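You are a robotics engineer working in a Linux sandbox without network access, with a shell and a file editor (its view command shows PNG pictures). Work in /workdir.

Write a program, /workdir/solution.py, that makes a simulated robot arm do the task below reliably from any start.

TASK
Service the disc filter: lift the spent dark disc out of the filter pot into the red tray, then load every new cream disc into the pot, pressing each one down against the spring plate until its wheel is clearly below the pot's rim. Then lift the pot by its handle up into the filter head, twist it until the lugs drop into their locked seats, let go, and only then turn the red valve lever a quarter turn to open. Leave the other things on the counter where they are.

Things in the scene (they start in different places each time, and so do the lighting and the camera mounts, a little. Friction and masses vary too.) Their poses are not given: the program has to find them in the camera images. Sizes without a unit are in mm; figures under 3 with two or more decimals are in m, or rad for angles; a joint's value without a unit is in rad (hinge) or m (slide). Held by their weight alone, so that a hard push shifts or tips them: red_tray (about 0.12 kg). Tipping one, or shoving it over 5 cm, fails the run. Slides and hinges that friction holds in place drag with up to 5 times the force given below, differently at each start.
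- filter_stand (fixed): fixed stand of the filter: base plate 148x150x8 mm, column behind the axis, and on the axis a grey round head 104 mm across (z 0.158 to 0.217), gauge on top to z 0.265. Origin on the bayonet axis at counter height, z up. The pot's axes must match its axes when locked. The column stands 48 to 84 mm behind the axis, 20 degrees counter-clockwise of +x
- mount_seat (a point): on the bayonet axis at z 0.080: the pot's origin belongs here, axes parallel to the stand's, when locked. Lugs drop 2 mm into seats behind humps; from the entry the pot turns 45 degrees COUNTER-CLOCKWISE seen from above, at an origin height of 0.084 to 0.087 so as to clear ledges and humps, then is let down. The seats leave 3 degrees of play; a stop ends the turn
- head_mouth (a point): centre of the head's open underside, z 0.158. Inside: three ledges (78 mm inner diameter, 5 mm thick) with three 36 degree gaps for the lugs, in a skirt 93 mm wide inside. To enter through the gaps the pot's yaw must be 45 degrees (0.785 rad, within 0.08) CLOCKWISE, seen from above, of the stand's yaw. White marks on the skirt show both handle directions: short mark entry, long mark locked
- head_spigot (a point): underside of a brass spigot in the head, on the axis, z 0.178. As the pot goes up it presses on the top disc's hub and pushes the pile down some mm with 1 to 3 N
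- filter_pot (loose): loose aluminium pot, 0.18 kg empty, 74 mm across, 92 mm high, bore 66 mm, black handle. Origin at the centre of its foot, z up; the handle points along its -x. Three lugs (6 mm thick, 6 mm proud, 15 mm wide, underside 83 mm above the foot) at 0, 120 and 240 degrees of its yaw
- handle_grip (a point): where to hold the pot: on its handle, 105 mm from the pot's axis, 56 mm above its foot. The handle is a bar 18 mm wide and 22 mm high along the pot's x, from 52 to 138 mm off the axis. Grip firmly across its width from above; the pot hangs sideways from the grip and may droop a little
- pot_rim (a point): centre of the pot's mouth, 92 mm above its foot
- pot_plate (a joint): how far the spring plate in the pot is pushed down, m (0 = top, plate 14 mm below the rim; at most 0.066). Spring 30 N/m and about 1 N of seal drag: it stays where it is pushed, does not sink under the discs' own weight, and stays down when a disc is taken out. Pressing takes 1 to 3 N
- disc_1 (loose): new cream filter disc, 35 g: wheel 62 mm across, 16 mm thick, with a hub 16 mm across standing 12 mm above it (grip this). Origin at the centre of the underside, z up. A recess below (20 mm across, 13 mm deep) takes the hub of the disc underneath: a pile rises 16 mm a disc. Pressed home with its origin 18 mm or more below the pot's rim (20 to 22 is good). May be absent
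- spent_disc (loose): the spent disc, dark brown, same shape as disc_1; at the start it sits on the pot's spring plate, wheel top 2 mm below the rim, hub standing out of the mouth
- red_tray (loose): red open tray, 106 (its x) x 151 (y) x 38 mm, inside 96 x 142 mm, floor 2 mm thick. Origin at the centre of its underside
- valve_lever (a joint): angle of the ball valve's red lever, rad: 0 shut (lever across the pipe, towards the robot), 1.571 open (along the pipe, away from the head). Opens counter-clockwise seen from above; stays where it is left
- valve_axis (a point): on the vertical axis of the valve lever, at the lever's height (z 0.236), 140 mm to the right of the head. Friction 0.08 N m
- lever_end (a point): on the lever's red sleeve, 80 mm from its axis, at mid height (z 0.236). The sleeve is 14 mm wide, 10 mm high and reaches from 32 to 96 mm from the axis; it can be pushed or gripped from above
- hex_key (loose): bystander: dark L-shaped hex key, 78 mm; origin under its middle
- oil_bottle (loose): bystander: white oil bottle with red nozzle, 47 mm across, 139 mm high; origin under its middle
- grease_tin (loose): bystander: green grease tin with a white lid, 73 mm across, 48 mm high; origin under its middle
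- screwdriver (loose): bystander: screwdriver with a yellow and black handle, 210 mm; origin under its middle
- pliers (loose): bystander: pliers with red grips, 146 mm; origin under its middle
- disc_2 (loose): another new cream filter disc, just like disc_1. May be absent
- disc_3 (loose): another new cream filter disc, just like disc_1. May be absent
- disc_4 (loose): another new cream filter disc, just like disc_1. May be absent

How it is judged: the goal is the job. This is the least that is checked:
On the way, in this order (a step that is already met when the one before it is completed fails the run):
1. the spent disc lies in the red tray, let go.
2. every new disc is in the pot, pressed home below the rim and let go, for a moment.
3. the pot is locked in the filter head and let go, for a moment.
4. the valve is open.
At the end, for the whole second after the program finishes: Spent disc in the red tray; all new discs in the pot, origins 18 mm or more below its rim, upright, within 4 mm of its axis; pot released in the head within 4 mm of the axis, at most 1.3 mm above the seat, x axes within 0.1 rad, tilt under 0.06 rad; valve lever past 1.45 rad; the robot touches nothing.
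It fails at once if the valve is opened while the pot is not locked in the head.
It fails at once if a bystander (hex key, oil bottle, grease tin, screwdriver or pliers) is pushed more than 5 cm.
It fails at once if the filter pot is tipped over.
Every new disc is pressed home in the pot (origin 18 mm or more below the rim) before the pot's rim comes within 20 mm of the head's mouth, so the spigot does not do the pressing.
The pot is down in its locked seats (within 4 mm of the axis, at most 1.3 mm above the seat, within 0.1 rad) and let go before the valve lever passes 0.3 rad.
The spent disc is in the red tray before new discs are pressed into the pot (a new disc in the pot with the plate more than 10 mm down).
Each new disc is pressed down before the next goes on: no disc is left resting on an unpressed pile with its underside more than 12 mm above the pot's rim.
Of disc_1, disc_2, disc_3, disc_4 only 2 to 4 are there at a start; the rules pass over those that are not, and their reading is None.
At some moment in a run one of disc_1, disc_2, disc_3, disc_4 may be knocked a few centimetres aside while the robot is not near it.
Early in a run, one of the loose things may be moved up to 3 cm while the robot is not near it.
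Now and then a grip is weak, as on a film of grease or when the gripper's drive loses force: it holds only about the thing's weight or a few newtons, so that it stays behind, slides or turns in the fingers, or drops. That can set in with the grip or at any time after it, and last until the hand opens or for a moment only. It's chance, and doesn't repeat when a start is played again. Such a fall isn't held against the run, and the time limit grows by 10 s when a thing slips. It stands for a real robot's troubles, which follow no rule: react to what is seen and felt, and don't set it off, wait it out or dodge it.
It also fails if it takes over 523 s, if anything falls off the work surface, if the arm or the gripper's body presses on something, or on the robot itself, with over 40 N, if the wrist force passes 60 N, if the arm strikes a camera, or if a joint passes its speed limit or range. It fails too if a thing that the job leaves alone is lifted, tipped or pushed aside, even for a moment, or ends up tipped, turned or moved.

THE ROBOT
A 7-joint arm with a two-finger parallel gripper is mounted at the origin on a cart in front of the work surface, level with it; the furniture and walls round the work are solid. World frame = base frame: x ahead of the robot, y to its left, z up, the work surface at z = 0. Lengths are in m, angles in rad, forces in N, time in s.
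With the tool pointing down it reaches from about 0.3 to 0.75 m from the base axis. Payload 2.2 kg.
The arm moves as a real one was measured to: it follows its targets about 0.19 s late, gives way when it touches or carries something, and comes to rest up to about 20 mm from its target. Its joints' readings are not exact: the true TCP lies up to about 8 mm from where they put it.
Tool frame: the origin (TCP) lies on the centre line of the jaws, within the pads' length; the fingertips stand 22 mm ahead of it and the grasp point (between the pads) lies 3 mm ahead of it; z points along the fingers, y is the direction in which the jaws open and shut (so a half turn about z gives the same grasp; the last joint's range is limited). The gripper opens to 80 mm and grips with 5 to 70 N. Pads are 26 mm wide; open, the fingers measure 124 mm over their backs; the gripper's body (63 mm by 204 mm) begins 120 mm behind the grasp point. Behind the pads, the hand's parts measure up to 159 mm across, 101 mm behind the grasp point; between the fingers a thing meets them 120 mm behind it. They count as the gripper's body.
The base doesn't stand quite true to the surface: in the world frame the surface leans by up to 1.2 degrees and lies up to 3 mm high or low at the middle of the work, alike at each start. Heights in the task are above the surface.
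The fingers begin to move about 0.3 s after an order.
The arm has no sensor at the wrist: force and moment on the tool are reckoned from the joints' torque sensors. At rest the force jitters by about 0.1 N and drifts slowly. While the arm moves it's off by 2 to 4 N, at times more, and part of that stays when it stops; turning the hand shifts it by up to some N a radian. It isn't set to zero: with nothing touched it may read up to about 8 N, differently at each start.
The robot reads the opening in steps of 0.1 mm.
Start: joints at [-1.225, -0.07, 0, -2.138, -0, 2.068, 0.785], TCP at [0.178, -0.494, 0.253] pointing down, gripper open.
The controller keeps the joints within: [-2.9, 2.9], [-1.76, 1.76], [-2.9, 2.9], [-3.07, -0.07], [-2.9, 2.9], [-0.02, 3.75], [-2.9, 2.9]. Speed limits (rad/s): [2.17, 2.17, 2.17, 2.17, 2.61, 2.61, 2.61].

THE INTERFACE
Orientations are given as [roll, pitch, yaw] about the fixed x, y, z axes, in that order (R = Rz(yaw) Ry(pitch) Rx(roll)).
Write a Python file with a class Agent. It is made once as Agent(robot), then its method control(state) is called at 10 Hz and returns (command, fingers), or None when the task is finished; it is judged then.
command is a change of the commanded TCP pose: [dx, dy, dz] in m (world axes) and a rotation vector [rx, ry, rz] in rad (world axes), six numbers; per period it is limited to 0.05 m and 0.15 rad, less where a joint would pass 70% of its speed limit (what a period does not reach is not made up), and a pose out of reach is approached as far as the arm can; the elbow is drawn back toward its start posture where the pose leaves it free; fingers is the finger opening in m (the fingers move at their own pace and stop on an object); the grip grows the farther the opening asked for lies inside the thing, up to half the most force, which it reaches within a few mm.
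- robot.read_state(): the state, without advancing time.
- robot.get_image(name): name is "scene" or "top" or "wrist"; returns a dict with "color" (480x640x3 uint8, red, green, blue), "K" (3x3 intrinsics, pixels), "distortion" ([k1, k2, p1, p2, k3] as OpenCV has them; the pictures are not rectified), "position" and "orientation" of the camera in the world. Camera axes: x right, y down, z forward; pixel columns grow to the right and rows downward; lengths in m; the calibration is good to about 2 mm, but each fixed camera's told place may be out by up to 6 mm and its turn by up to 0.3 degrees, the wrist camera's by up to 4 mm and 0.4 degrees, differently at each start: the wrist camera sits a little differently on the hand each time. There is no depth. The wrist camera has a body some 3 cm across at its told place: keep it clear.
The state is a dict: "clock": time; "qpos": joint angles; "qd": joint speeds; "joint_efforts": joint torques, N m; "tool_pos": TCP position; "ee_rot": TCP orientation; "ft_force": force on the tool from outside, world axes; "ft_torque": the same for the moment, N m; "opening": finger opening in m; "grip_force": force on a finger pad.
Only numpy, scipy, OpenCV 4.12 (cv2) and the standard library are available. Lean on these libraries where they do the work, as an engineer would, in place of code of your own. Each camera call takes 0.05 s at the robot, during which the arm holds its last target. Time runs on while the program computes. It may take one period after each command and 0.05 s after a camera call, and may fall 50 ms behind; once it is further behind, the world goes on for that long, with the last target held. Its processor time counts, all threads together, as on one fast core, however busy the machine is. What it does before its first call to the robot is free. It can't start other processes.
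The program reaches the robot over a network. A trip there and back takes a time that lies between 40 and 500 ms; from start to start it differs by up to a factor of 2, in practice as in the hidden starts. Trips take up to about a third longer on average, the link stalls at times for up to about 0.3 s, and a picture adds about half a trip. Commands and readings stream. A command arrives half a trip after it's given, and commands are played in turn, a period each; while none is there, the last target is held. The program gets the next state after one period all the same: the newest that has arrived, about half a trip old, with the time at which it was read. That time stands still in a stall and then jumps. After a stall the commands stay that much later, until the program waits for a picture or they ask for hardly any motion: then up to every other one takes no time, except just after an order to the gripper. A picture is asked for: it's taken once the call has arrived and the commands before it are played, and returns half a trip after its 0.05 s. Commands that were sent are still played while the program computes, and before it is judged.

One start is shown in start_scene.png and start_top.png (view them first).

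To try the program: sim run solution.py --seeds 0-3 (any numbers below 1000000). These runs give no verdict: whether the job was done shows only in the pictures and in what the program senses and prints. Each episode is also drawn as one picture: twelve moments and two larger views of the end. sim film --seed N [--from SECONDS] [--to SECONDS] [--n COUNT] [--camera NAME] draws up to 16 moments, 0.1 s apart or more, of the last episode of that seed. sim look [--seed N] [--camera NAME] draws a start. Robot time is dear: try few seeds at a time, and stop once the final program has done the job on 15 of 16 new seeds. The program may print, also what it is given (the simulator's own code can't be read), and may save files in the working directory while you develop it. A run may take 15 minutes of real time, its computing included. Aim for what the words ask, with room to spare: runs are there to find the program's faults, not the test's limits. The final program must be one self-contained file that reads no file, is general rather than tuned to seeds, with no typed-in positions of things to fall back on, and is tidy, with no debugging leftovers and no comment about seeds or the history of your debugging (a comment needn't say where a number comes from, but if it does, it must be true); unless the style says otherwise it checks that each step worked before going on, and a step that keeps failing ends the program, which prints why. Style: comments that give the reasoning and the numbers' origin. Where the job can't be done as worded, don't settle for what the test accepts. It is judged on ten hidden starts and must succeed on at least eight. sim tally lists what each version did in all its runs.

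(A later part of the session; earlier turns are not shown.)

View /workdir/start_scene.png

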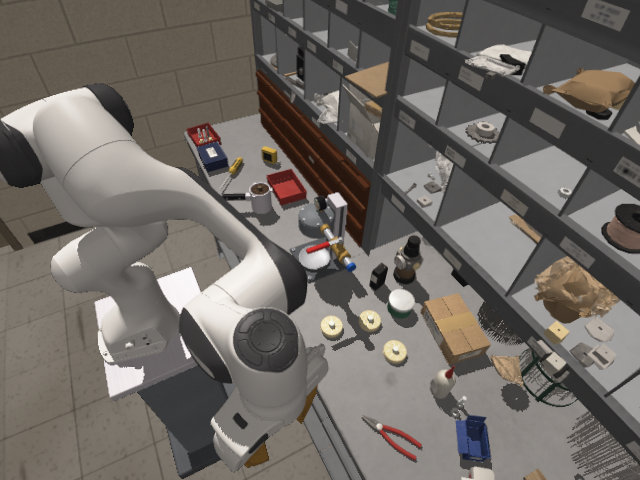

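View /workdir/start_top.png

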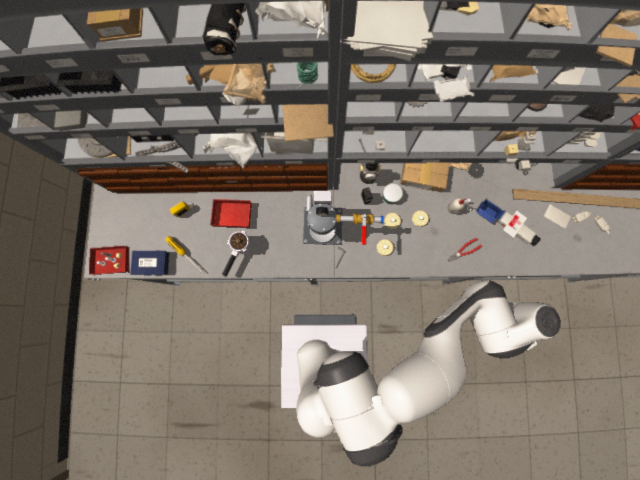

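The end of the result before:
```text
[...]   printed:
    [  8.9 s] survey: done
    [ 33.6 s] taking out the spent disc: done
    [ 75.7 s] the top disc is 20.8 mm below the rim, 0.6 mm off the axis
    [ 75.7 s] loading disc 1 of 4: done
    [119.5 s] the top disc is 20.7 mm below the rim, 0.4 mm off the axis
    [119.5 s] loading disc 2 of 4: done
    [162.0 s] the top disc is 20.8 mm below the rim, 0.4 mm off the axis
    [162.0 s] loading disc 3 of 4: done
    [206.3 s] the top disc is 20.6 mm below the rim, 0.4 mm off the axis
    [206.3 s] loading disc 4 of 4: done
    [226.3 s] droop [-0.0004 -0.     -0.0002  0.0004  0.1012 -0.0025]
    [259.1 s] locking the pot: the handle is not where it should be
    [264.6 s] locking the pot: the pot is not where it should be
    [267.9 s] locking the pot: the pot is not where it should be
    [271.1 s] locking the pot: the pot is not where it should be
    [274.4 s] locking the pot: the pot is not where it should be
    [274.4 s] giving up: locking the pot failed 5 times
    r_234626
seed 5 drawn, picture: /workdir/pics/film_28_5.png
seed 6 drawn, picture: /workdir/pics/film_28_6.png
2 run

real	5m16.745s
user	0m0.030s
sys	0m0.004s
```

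```bash
cd /workdir; python3 dev/show.py 226835 fits 186 270; cp /tmp/a.png /tmp/b.png; python3 dev/show.py 226835 log 197 242 9;  python3 dev/show.py 234626 fits 210 260; python3 dev/show.py 234626 log 215 258 9
```

View /tmp/b.png

View /tmp/a.png

View /workdir/pics/film_28_5.png

```text
186.9 pot_outline      [427.3 355.5   5.8] [-0.    -0.    -0.816] d [ 0.2 -0.2  0.6] 0.81 462
186.9 stacked_outline  [427.1 356.   77. ] [ 0.001  0.015 -0.816] d [0.2 0.2 0.7] 0.72 188
193.1 pot_outline      [427.8 359.    6.8] [-0.    -0.    -0.817] d [0.1 0.3 1. ] 1.00 215
203.3 pot_outline      [426.9 359.5   7. ] [-0.    -0.    -0.813] d [-0.8  0.5  0.2] 0.99 139
209.0 outline          [422.3 225.8  90.4] [-0.016  0.035 -1.244] d [-0.   0.  -0.1] 0.99 141
215.5 stand_outline    [495.1  27.    4.2] [ 0.     0.004 -0.108] d [ 0.1 -0.3 -1.3] 0.81 141
241.6 handle_outline   [494.7  27.2  84. ] [ 0.    -0.001 -0.439] d [-0.7  0.3 -0.2] 1.00 60
248.9 lever_outline    [ 478.6 -117.7  240.3] [ 0.     0.004 -0.11 ] d [-1.1  0.1  0.2] 0.62 40
263.8 lever_outline    [ 478.6 -118.1  240.3] [ 0.004 -0.     1.449] d [-0.7 -1.   0.2] 0.72 40
197.3 [365.4 425.5  65.5] e [ 0.9 -0.6  1.5] [-3 -9 -2] b [-1.9  2.8 -1.9] F [-1.2 -2.5 -1.7] 50.0 0 lock_pot/push/follow
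198.2 [365.4 425.5  65.5] e [-0.  -0.3  1.1] [-2 -3 -2] b [-1.9  2.8 -2.6] F [-1.2 -2.7 -2.5] 50.0 0 lock_pot/push/follow
199.1 [365.4 425.5  65.5] e [-0.2 -0.3  1.1] [-2 -2 -2] b [-1.9  2.9 -3.2] F [-1.2 -2.6 -2.4] 50.0 0 lock_pot/push/follow
200.0 [365.4 425.5  65.5] e [-0.3 -0.2  1.1] [-1 -2 -2] b [-1.8  2.9 -3.9] F [-1.  -3.  -2.2] 50.0 0 lock_pot/push/follow
200.9 [365.4 425.5  65.5] e [-0.3 -0.2  1. ] [-1 -2 -2] b [-1.7  2.9 -4.5] F [-0.8 -3.  -2.2] 50.0 0 lock_pot/grip/hold/follow
201.8 [365.4 425.5  65.5] e [-0.4 -0.2  1. ] [-1 -2 -2] b [-1.6  2.9 -5.1] F [-0.8 -3.  -2.2] 30.2 0 lock_pot/grip/hold/follow
202.7 [365.4 425.5  66.1] e [-0.4 -0.2  0.5] [-1 -2 -2] b [-1.4  2.9 -5.7] F [-0.7 -2.9 -2.4] 15.7 35 lock_pot/move/follow
204.3 [365.1 425.4  88.1] e [  0.5   0.1 -20.8] [-1 -1 -1] b [-1.3  2.9 -5.9] F [-1.3 -3.2 -4.4] 15.7 35 lock_pot/move/follow
205.2 [371.7 403.3  96.3] e [-4.6 23.3 -9.5] [ 2  0 45] b [-1.3  2.9 -5.9] F [-1.  -1.8 -7.8] 15.7 35 lock_pot/move/follow
206.1 [401.9 304.   95. ] e [-16.4  78.7  -3.2] [ -8   5 189] b [-1.3  2.9 -5.9] F [-2.4 -2.2 -5.2] 15.7 35 lock_pot/move/follow
207.0 [425.4 226.7  94.1] e [-11.3  55.8  -0.7] [-11   8 152] b [-1.3  2.9 -5.9] F [-1.7  0.1 -5.7] 15.7 35 lock_pot/move/follow
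207.9 [425.4 226.7  94.1] e [ 1.6 -2.3 -2.3] [-7 17 19] b [-2.4  4.4 -4.8] F [ 0.4 -1.7 -5. ] 15.7 35 ock_pot/arrive/settle/follow
209.5 [438.  189.3  94.1] e [-15.8  36.4   0.6] [11 17  2] b [ 2.4  0.  -0.7] F [ 1.3 -2.9 -7.2] 15.7 35 lock_pot/move/follow
210.4 [458.3 128.8  94.2] e [-16.7  48.9  -5.1] [ 22   6 -31] b [ 2.4  0.  -0.7] F [-0.4 -1.4 -4.9] 15.7 35 lock_pot/move/follow
211.3 [465.2 108.4  95.2] e [-6.3 18.4 -7. ] [ 12   4 -30] b [ 2.4  0.  -0.7] F [-0.3 -0.9 -5.5] 15.7 35 lock_pot/move/follow
212.2 [465.2 108.5 120.7] e [ -0.1   3.8 -26.2] [  1   5 -20] b [ 2.4  0.  -0.7] F [ 0.1 -0.7 -8.7] 15.7 35 lock_pot/settle/follow
213.1 [465.2 108.5 120.7] e [ 1.3  3.6 -5.8] [11 14 -6] b [ 1.6 -3.3  3.3] F [ 1.3 -3.2 -7.1] 15.7 35 lock_pot/settle/follow
214.0 [465.2 108.5 120.7] e [ 0.   0.1 -1.4] [ 2  3 -2] b [ 1.5 -3.3  4.3] F [ 1.2 -2.4 -6.2] 15.7 35 lock_pot/settle/follow
215.6 [465.4 109.  121.1] e [-0.  -0.5 -0.7] [ 0  1 -2] b [ 1.5 -3.3  4.8] F [ 1.2 -2.5 -6.3] 15.7 35 lock_pot/move/follow
216.5 [466.5 112.6 124. ] e [-1.3 -3.  -3.2] [-3 -1 -5] b [ 1.5 -3.4  4.9] F [ 0.4 -3.1 -5.7] 15.7 35 lock_pot/settle/follow
217.4 [466.5 112.6 124. ] e [-0.3 -1.  -0.8] [ 0 -2 -4] b [ 1.5 -2.9  5.3] F [ 0.1 -3.7 -6.2] 15.7 35 lock_pot/settle/follow
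218.3 [466.5 112.6 124. ] e [-0.3 -0.3 -0.4] [ 1 -2 -3] b [ 1.7 -2.8  5.4] F [-0.4 -3.8 -6. ] 15.7 35 lock_pot/settle/follow
219.2 [466.6 112.6 127.9] e [-0.3 -0.2 -4.2] [ 1 -2 -3] b [ 1.7 -2.8  5.6] F [-0.3 -3.8 -6.4] 15.7 35 lock_pot/push/follow
220.1 [466.6 112.6 136.7] e [-0.2  0.2 -7.5] [0 2 1] b [ 1.7 -2.8  5.5] F [ 0.9 -2.5 -5.6] 15.7 35 lock_pot/push/follow
221.0 [466.6 112.6 145.6] e [-1.4  1.3 -8.8] [-1  4  3] b [ 1.7 -2.8  5.6] F [-0.2 -3.2 -4.8] 15.7 35 lock_pot/push/follow
221.9 [466.6 112.6 149.5] e [-0.5  1.7 -5.1] [1 5 2] b [ 1.7 -2.8  6.2] F [-0.6 -2.4 -5.8] 15.7 35 lock_pot/push/follow
222.8 [466.6 112.6 149.5] e [-0.3  2.  -3. ] [2 2 2] b [ 1.7 -2.8  8.4] F [-0.4 -2.4 -6.7] 15.7 35 lock_pot/push/follow
223.7 [466.6 112.6 149.5] e [-0.1  1.8 -0.3] [3 0 1] b [ 1.7 -2.8  8.6] F [ 0.2 -1.9 -6.7] 15.7 35 lock_pot/push/follow
224.6 [466.6 112.6 149.5] e [-0.1  1.6  0.1] [ 1 -1  1] b [ 1.7 -2.8  8.6] F [-0.1 -1.9 -6.8] 15.7 35 lock_pot/push/follow
225.5 [466.6 112.6 149.5] e [-0.   1.5  0.4] [ 0 -2  1] b [ 1.7 -2.8  8.5] F [-0.4 -1.5 -6.9] 15.7 35 lock_pot/push/follow
226.4 [466.6 112.6 149.5] e [-0.   1.4  0.5] [ 0 -2  1] b [ 1.7 -2.8  8.3] F [-0.3 -1.6 -6.9] 15.7 35 lock_pot/push/follow
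228.1 [461.9 110.8 149.5] e [4.5 2.8 0.3] [ -1  -2 -55] b [ 1.7 -2.8  8.2] F [-0.1 -1.8 -6.5] 15.7 35 lock_pot/follow
229.0 [451.6 106.  149.5] e [9.  5.4 0.3] [  -2    1 -109] b [ 1.7 -2.8  8.1] F [ 0.8 -0.5 -5.9] 15.7 35 lock_pot/follow
229.9 [442.1  99.8 149.6] e [7.8 5.9 0.1] [  -4    3 -104] b [ 1.7 -2.8  8.1] F [ 1.5 -1.7 -5.7] 15.7 35 lock_pot/follow
230.8 [433.3  92.5 149.6] e [ 6.7  6.9 -0.1] [  -4    4 -103] b [ 1.7 -2.8  8.1] F [-0.5 -0.6 -5.4] 15.7 35 lock_pot/follow
231.7 [425.6  84.2 149.6] e [ 5.7  8.1 -0.2] [  -4    4 -103] b [ 1.7 -2.8  8.1] F [-1.  -1.6 -5.8] 15.7 35 lock_pot/follow
232.6 [419.   75.  149.6] e [ 4.8  8.8 -0.4] [  -4    3 -104] b [ 1.7 -2.8  8.3] F [ 0.  -1.1 -6.5] 15.7 35 lock_pot/follow
233.5 [413.9  65.7 149.6] e [ 3.2  9.1 -0.5] [ -7   3 -98] b [ 1.7 -2.8  8.5] F [-0.1 -1.6 -7.2] 15.7 35 lock_pot/follow
234.4 [413.5  65.  149.6] e [-1.9  0.9 -0.4] [-5  4 -6] b [ 1.7 -2.8  8.7] F [-1.4 -3.  -6.1] 15.7 35 lock_pot/hold/follow
236.0 [413.5  65.  149. ] e [-2.1  1.2  0.6] [-2  1 -4] b [ 1.7 -2.8  8.7] F [-1.5 -5.  -6.3] 15.7 35 lock_pot/move/follow
236.9 [413.5  65.  144.5] e [-2.1  1.1  3. ] [ 1  2 -2] b [ 1.7 -2.8  8.7] F [-1.  -4.7 -3.2] 15.7 35 lock_pot/move/follow
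237.8 [413.5  65.  144.1] e [-1.9  1.   0.7] [1 2 0] b [ 1.7 -2.8  8.7] F [-3.  -5.4 -1.5] 15.7 35 lock_pot/hold/follow
238.7 [413.5  65.  144.1] e [-1.9  1.   0.6] [0 1 0] b [ 1.7 -2.8  8.7] F [-3.1 -5.6 -1.9] 15.7 35 lock_pot/let_go/hold/follow
239.6 [409.3  66.9 154.2] e [ 3.7 -0.5 -6.4] [-1 -7  2] b [ 0.2 -0.9 -2.3] F [-3.8 -5.9 -2.4] 50.0 0 lock_pot/move/follow
240.5 [394.5  73.8 189.5] e [  8.4  -3.6 -36.9] [-6 25 -7] b [ 0.2 -0.9 -2.3] F [-2.9 -4.1 -3.7] 50.0 0 lock_pot/move/follow
214.1 pot_outline      [454.2 288.7   5.1] [-0.   0.  -0.2] d [ 0.4 -0.2 -0.3] 0.98 224
221.0 pot_outline      [453.6 288.8   5.3] [-0.     0.    -0.201] d [-0.6  0.1  0.3] 0.99 142
226.3 outline          [453.9 246.1  93. ] [ 0.003  0.087 -1.168] d [-0.2  0.3 -0.2] 0.93 150
233.7 stand_outline    [538.2  52.2   4.8] [ 0.005 -0.    -0.04 ] d [ 0.9  0.8 -0.2] 0.77 151
259.1 handle_outline   [537.4  52.2  82.8] [ 0.004 -0.005 -0.388] d [-0.7  0.3 -2. ] 0.15 60
215.5 [358.  308.2  80.3] e [-9.2 -2.9 25.8] [-2 -7  2] b [-0.5  0.9 -0.5] F [-2.9  3.8 -0.5] 50.0 0 lock_pot/push/follow
216.4 [364.  307.   65.9] e [-5.8  0.5 14.4] [0 0 1] b [-1.   2.  -0.7] F [-4.2  2.  -0.6] 50.0 0 lock_pot/push/follow
217.3 [364.8 306.9  63.8] e [-2.   0.4  3.1] [0 1 0] b [-0.8  2.  -0.5] F [-5.4  3.4 -0.3] 50.0 0 lock_pot/push/follow
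218.2 [364.8 306.9  63.8] e [-0.6  0.4  0. ] [-1  2  0] b [-0.4  1.8 -0.5] F [-5.3  3.2  0.7] 50.0 0 lock_pot/grip/hold/follow
219.1 [364.8 306.9  63.8] e [-0.2  0.3  0.1] [0 1 0] b [-0.4  1.8 -0.5] F [-5.5  3.7 -0. ] 27.6 0 lock_pot/grip/hold/follow
220.0 [364.8 306.9  63.8] e [-0.1  0.3  0.1] [ 0  1 -1] b [-0.4  1.7 -0.5] F [-5.7  3.7 -0.5] 15.9 35 lock_pot/look/hold/follow
221.8 [364.7 307.1  83. ] e [  0.8   0.6 -17.4] [ 1 -2  0] b [-0.4  1.6 -0.5] F [-5.9  3.6 -1.6] 16.7 18 lock_pot/move/follow
222.7 [374.4 300.7  93.9] e [ -7.7   8.4 -10.8] [  1   1 106] b [-0.4  1.6 -0.5] F [-4.4  4.7 -4.3] 15.7 35 lock_pot/move/follow
223.6 [443.7 253.8  93.4] e [-67.7  43.7   0.8] [  4   0 716] b [-0.4  1.6 -0.5] F [-6.1  6.  -3.4] 15.7 35 lock_pot/move/follow
224.5 [453.4 247.3  93.3] e [-7.1  0.9 -0.6] [ 16   5 113] b [-0.4  1.6 -0.5] F [-2.3  5.3 -3.8] 15.7 35 ock_pot/arrive/settle/follow
225.4 [454.2 245.3  93.3] e [-1.2  2.1 -0.1] [ 1 -2 21] b [-0.1  1.4 -0.7] F [-1.   4.9 -4.3] 15.7 35 lock_pot/move/follow
227.2 [481.  180.2  93.4] e [-27.3  64.    1.9] [44 16 13] b [-0.5  2.2 -1.5] F [-1.   6.5 -5.3] 15.7 35 lock_pot/move/follow
228.1 [498.7 137.4  93.5] e [-20.   43.   -1.8] [35 23 -4] b [-0.5  2.2 -1.5] F [-2.5  4.7 -4.4] 15.7 35 lock_pot/move/follow
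229.0 [501.3 131.7 115.3] e [ -7.8  10.2 -23.2] [ 10   5 -16] b [-0.5  2.2 -1.5] F [-2.8  5.5 -3. ] 15.7 35 lock_pot/move/follow
229.9 [501.3 131.7 119.7] e [-2.2  6.  -8.3] [  6   0 -18] b [ 0.5 -0.3 -1.7] F [-1.6  2.3 -5.7] 15.7 35 lock_pot/settle/follow
230.8 [501.3 131.7 119.7] e [-2.4  2.1 -3.3] [  1   1 -13] b [ 1.9 -2.8  1.1] F [-2.2  3.5 -5.5] 15.7 35 lock_pot/settle/follow
231.7 [501.3 131.7 119.7] e [-0.8  0.1 -0.9] [-1  1 -3] b [ 2.3 -2.8  1.5] F [-2.6  4.1 -4.5] 15.7 35 lock_pot/settle/follow
232.6 [501.3 131.7 119.7] e [-0.6  0.  -0.5] [-1  0 -2] b [ 2.7 -2.8  1.8] F [-2.4  3.8 -4.4] 15.7 35 lock_pot/look/hold/follow
234.4 [503.1 135.1 123.5] e [-2.3 -3.3 -4.3] [-8  4 -6] b [ 2.9 -2.8  2. ] F [-2.2  4.  -4.6] 15.7 35 lock_pot/move/follow
235.3 [503.3 135.5 124. ] e [ 0.3 -1.  -0.7] [-1 -1 -1] b [ 2.6 -2.7  2. ] F [-2.4  2.5 -5.1] 15.7 35 lock_pot/settle/follow
236.2 [503.3 135.5 124. ] e [ 0.5 -0.8 -0.3] [ 0 -1 -1] b [ 2.4 -2.2  2.1] F [-1.9  2.7 -5.2] 15.7 35 lock_pot/settle/follow
237.1 [503.3 135.5 124. ] e [ 0.6 -0.8 -0.2] [ 0 -1 -1] b [ 2.2 -1.7  2.1] F [-2.2  2.5 -5.5] 15.7 35 lock_pot/settle/follow
238.0 [503.3 135.5 124. ] e [ 0.5 -0.8 -0.1] [ 0 -1 -1] b [ 1.9 -1.3  2.1] F [-2.2  2.5 -5.4] 15.7 35 lock_pot/settle/follow
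238.8 [503.3 135.4 129.8] e [ 0.5 -0.5 -6. ] [ 0 -1  0] b [ 1.9 -1.3  2.1] F [-2.1  2.4 -5.5] 15.7 35 lock_pot/push/follow
239.8 [503.3 135.4 138.7] e [ 0.2  0.1 -9. ] [ 2 -1 -2] b [ 1.9 -1.3  2.1] F [-0.7  2.8 -6.2] 15.7 35 lock_pot/push/follow
240.7 [503.3 135.4 147.5] e [ 0.1  0.3 -9.3] [ 2 -1 -2] b [ 1.9 -1.3  2.2] F [-1.3  3.4 -6.6] 15.7 35 lock_pot/push/follow
241.5 [503.3 135.4 149.5] e [-0.3  0.8 -3.8] [ 3  0 -1] b [ 1.9 -1.3  2.3] F [-1.1  2.7 -8. ] 15.7 35 lock_pot/push/follow
242.5 [503.3 135.4 149.5] e [-0.6  0.7 -2.1] [ 3  1 -1] b [ 1.9 -1.3  4. ] F [-1.2  2.2 -7.8] 15.7 35 lock_pot/push/follow
243.3 [503.3 135.4 149.5] e [-0.6  0.6 -0.6] [ 2  1 -1] b [ 1.9 -1.3  4.3] F [-1.7  3.1 -7.5] 15.7 35 lock_pot/look/hold/follow
245.1 [497.5 132.7 149.4] e [ 5.1  3.2 -0.2] [  2   1 -71] b [ 1.9 -1.3  4.3] F [-1.6  3.1 -7.5] 15.7 35 lock_pot/follow
246.0 [487.7 127.  149.4] e [8.6 5.2 0.7] [  -9   14 -104] b [ 1.9 -1.3  4.1] F [-1.7  4.4 -6. ] 15.7 35 lock_pot/follow
246.9 [478.6 120.1 149.4] e [8.9 6.2 0. ] [  -5    7 -108] b [ 1.9 -1.3  4. ] F [-1.5  3.8 -3.7] 15.7 35 lock_pot/follow
247.8 [470.5 112.1 149.3] e [ 8.   8.  -0.2] [   1    7 -109] b [ 1.9 -1.3  4.1] F [-2.3  5.8 -5.4] 15.7 35 lock_pot/follow
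248.7 [463.4 103.1 149.3] e [7.5 9.2 0.6] [   3    2 -106] b [ 1.9 -1.3  3.9] F [-2.4  5.8 -6. ] 15.7 35 lock_pot/follow
249.6 [457.5  93.3 149.2] e [5.8 9.3 0.4] [   2    3 -108] b [ 1.9 -1.3  3.8] F [-3.1  3.7 -4. ] 15.7 35 lock_pot/follow
250.5 [453.5  84.3 149.2] e [3.7 8.3 0.3] [  3   3 -92] b [ 1.9 -1.3  3.7] F [-2.6  4.8 -3.7] 15.7 35 lock_pot/follow
251.4 [453.4  84.1 149.2] e [-0.8 -0.3  0.1] [ 2  2 12] b [ 1.9 -1.3  3.7] F [-3.4  4.9 -4.2] 15.7 35 lock_pot/hold/follow
253.2 [453.4  84.1 148.1] e [-0.9 -0.6  1.1] [-1  1 14] b [ 1.9 -1.3  3.7] F [-3.1  5.1 -4.2] 15.7 35 lock_pot/move/follow
254.1 [453.4  84.1 143.8] e [-2.8 -0.5  1.1] [-1  6 15] b [ 1.9 -1.3  3.7] F [-2.6  3.7 -2.8] 15.7 35 lock_pot/move/follow
255.0 [453.4  84.1 143.7] e [-2.4 -0.8 -0.8] [-3  3 16] b [ 1.9 -1.3  3.7] F [-3.9  3.5 -1.4] 15.7 35 lock_pot/hold/follow
255.9 [453.4  84.1 143.7] e [-2.4 -0.8 -0.9] [-2  3 15] b [ 1.9 -1.3  3.7] F [-4.   3.5 -1.7] 15.7 35 lock_pot/let_go/hold/follow
256.8 [450.4  85.2 149.5] e [ 2.8 -0.5 -2.8] [ 0 -6 19] b [ 0.1 -0.3 -1.6] F [-4.2  2.9 -2.3] 50.0 0 lock_pot/move/follow
257.6 [431.4  92.2 186.6] e [ 18.3  -5.4 -40.2] [0 7 9] b [ 0.1 -0.3 -1.9] F [-3.2  3.6 -0.3] 50.0 0 lock_pot/move/follow
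```

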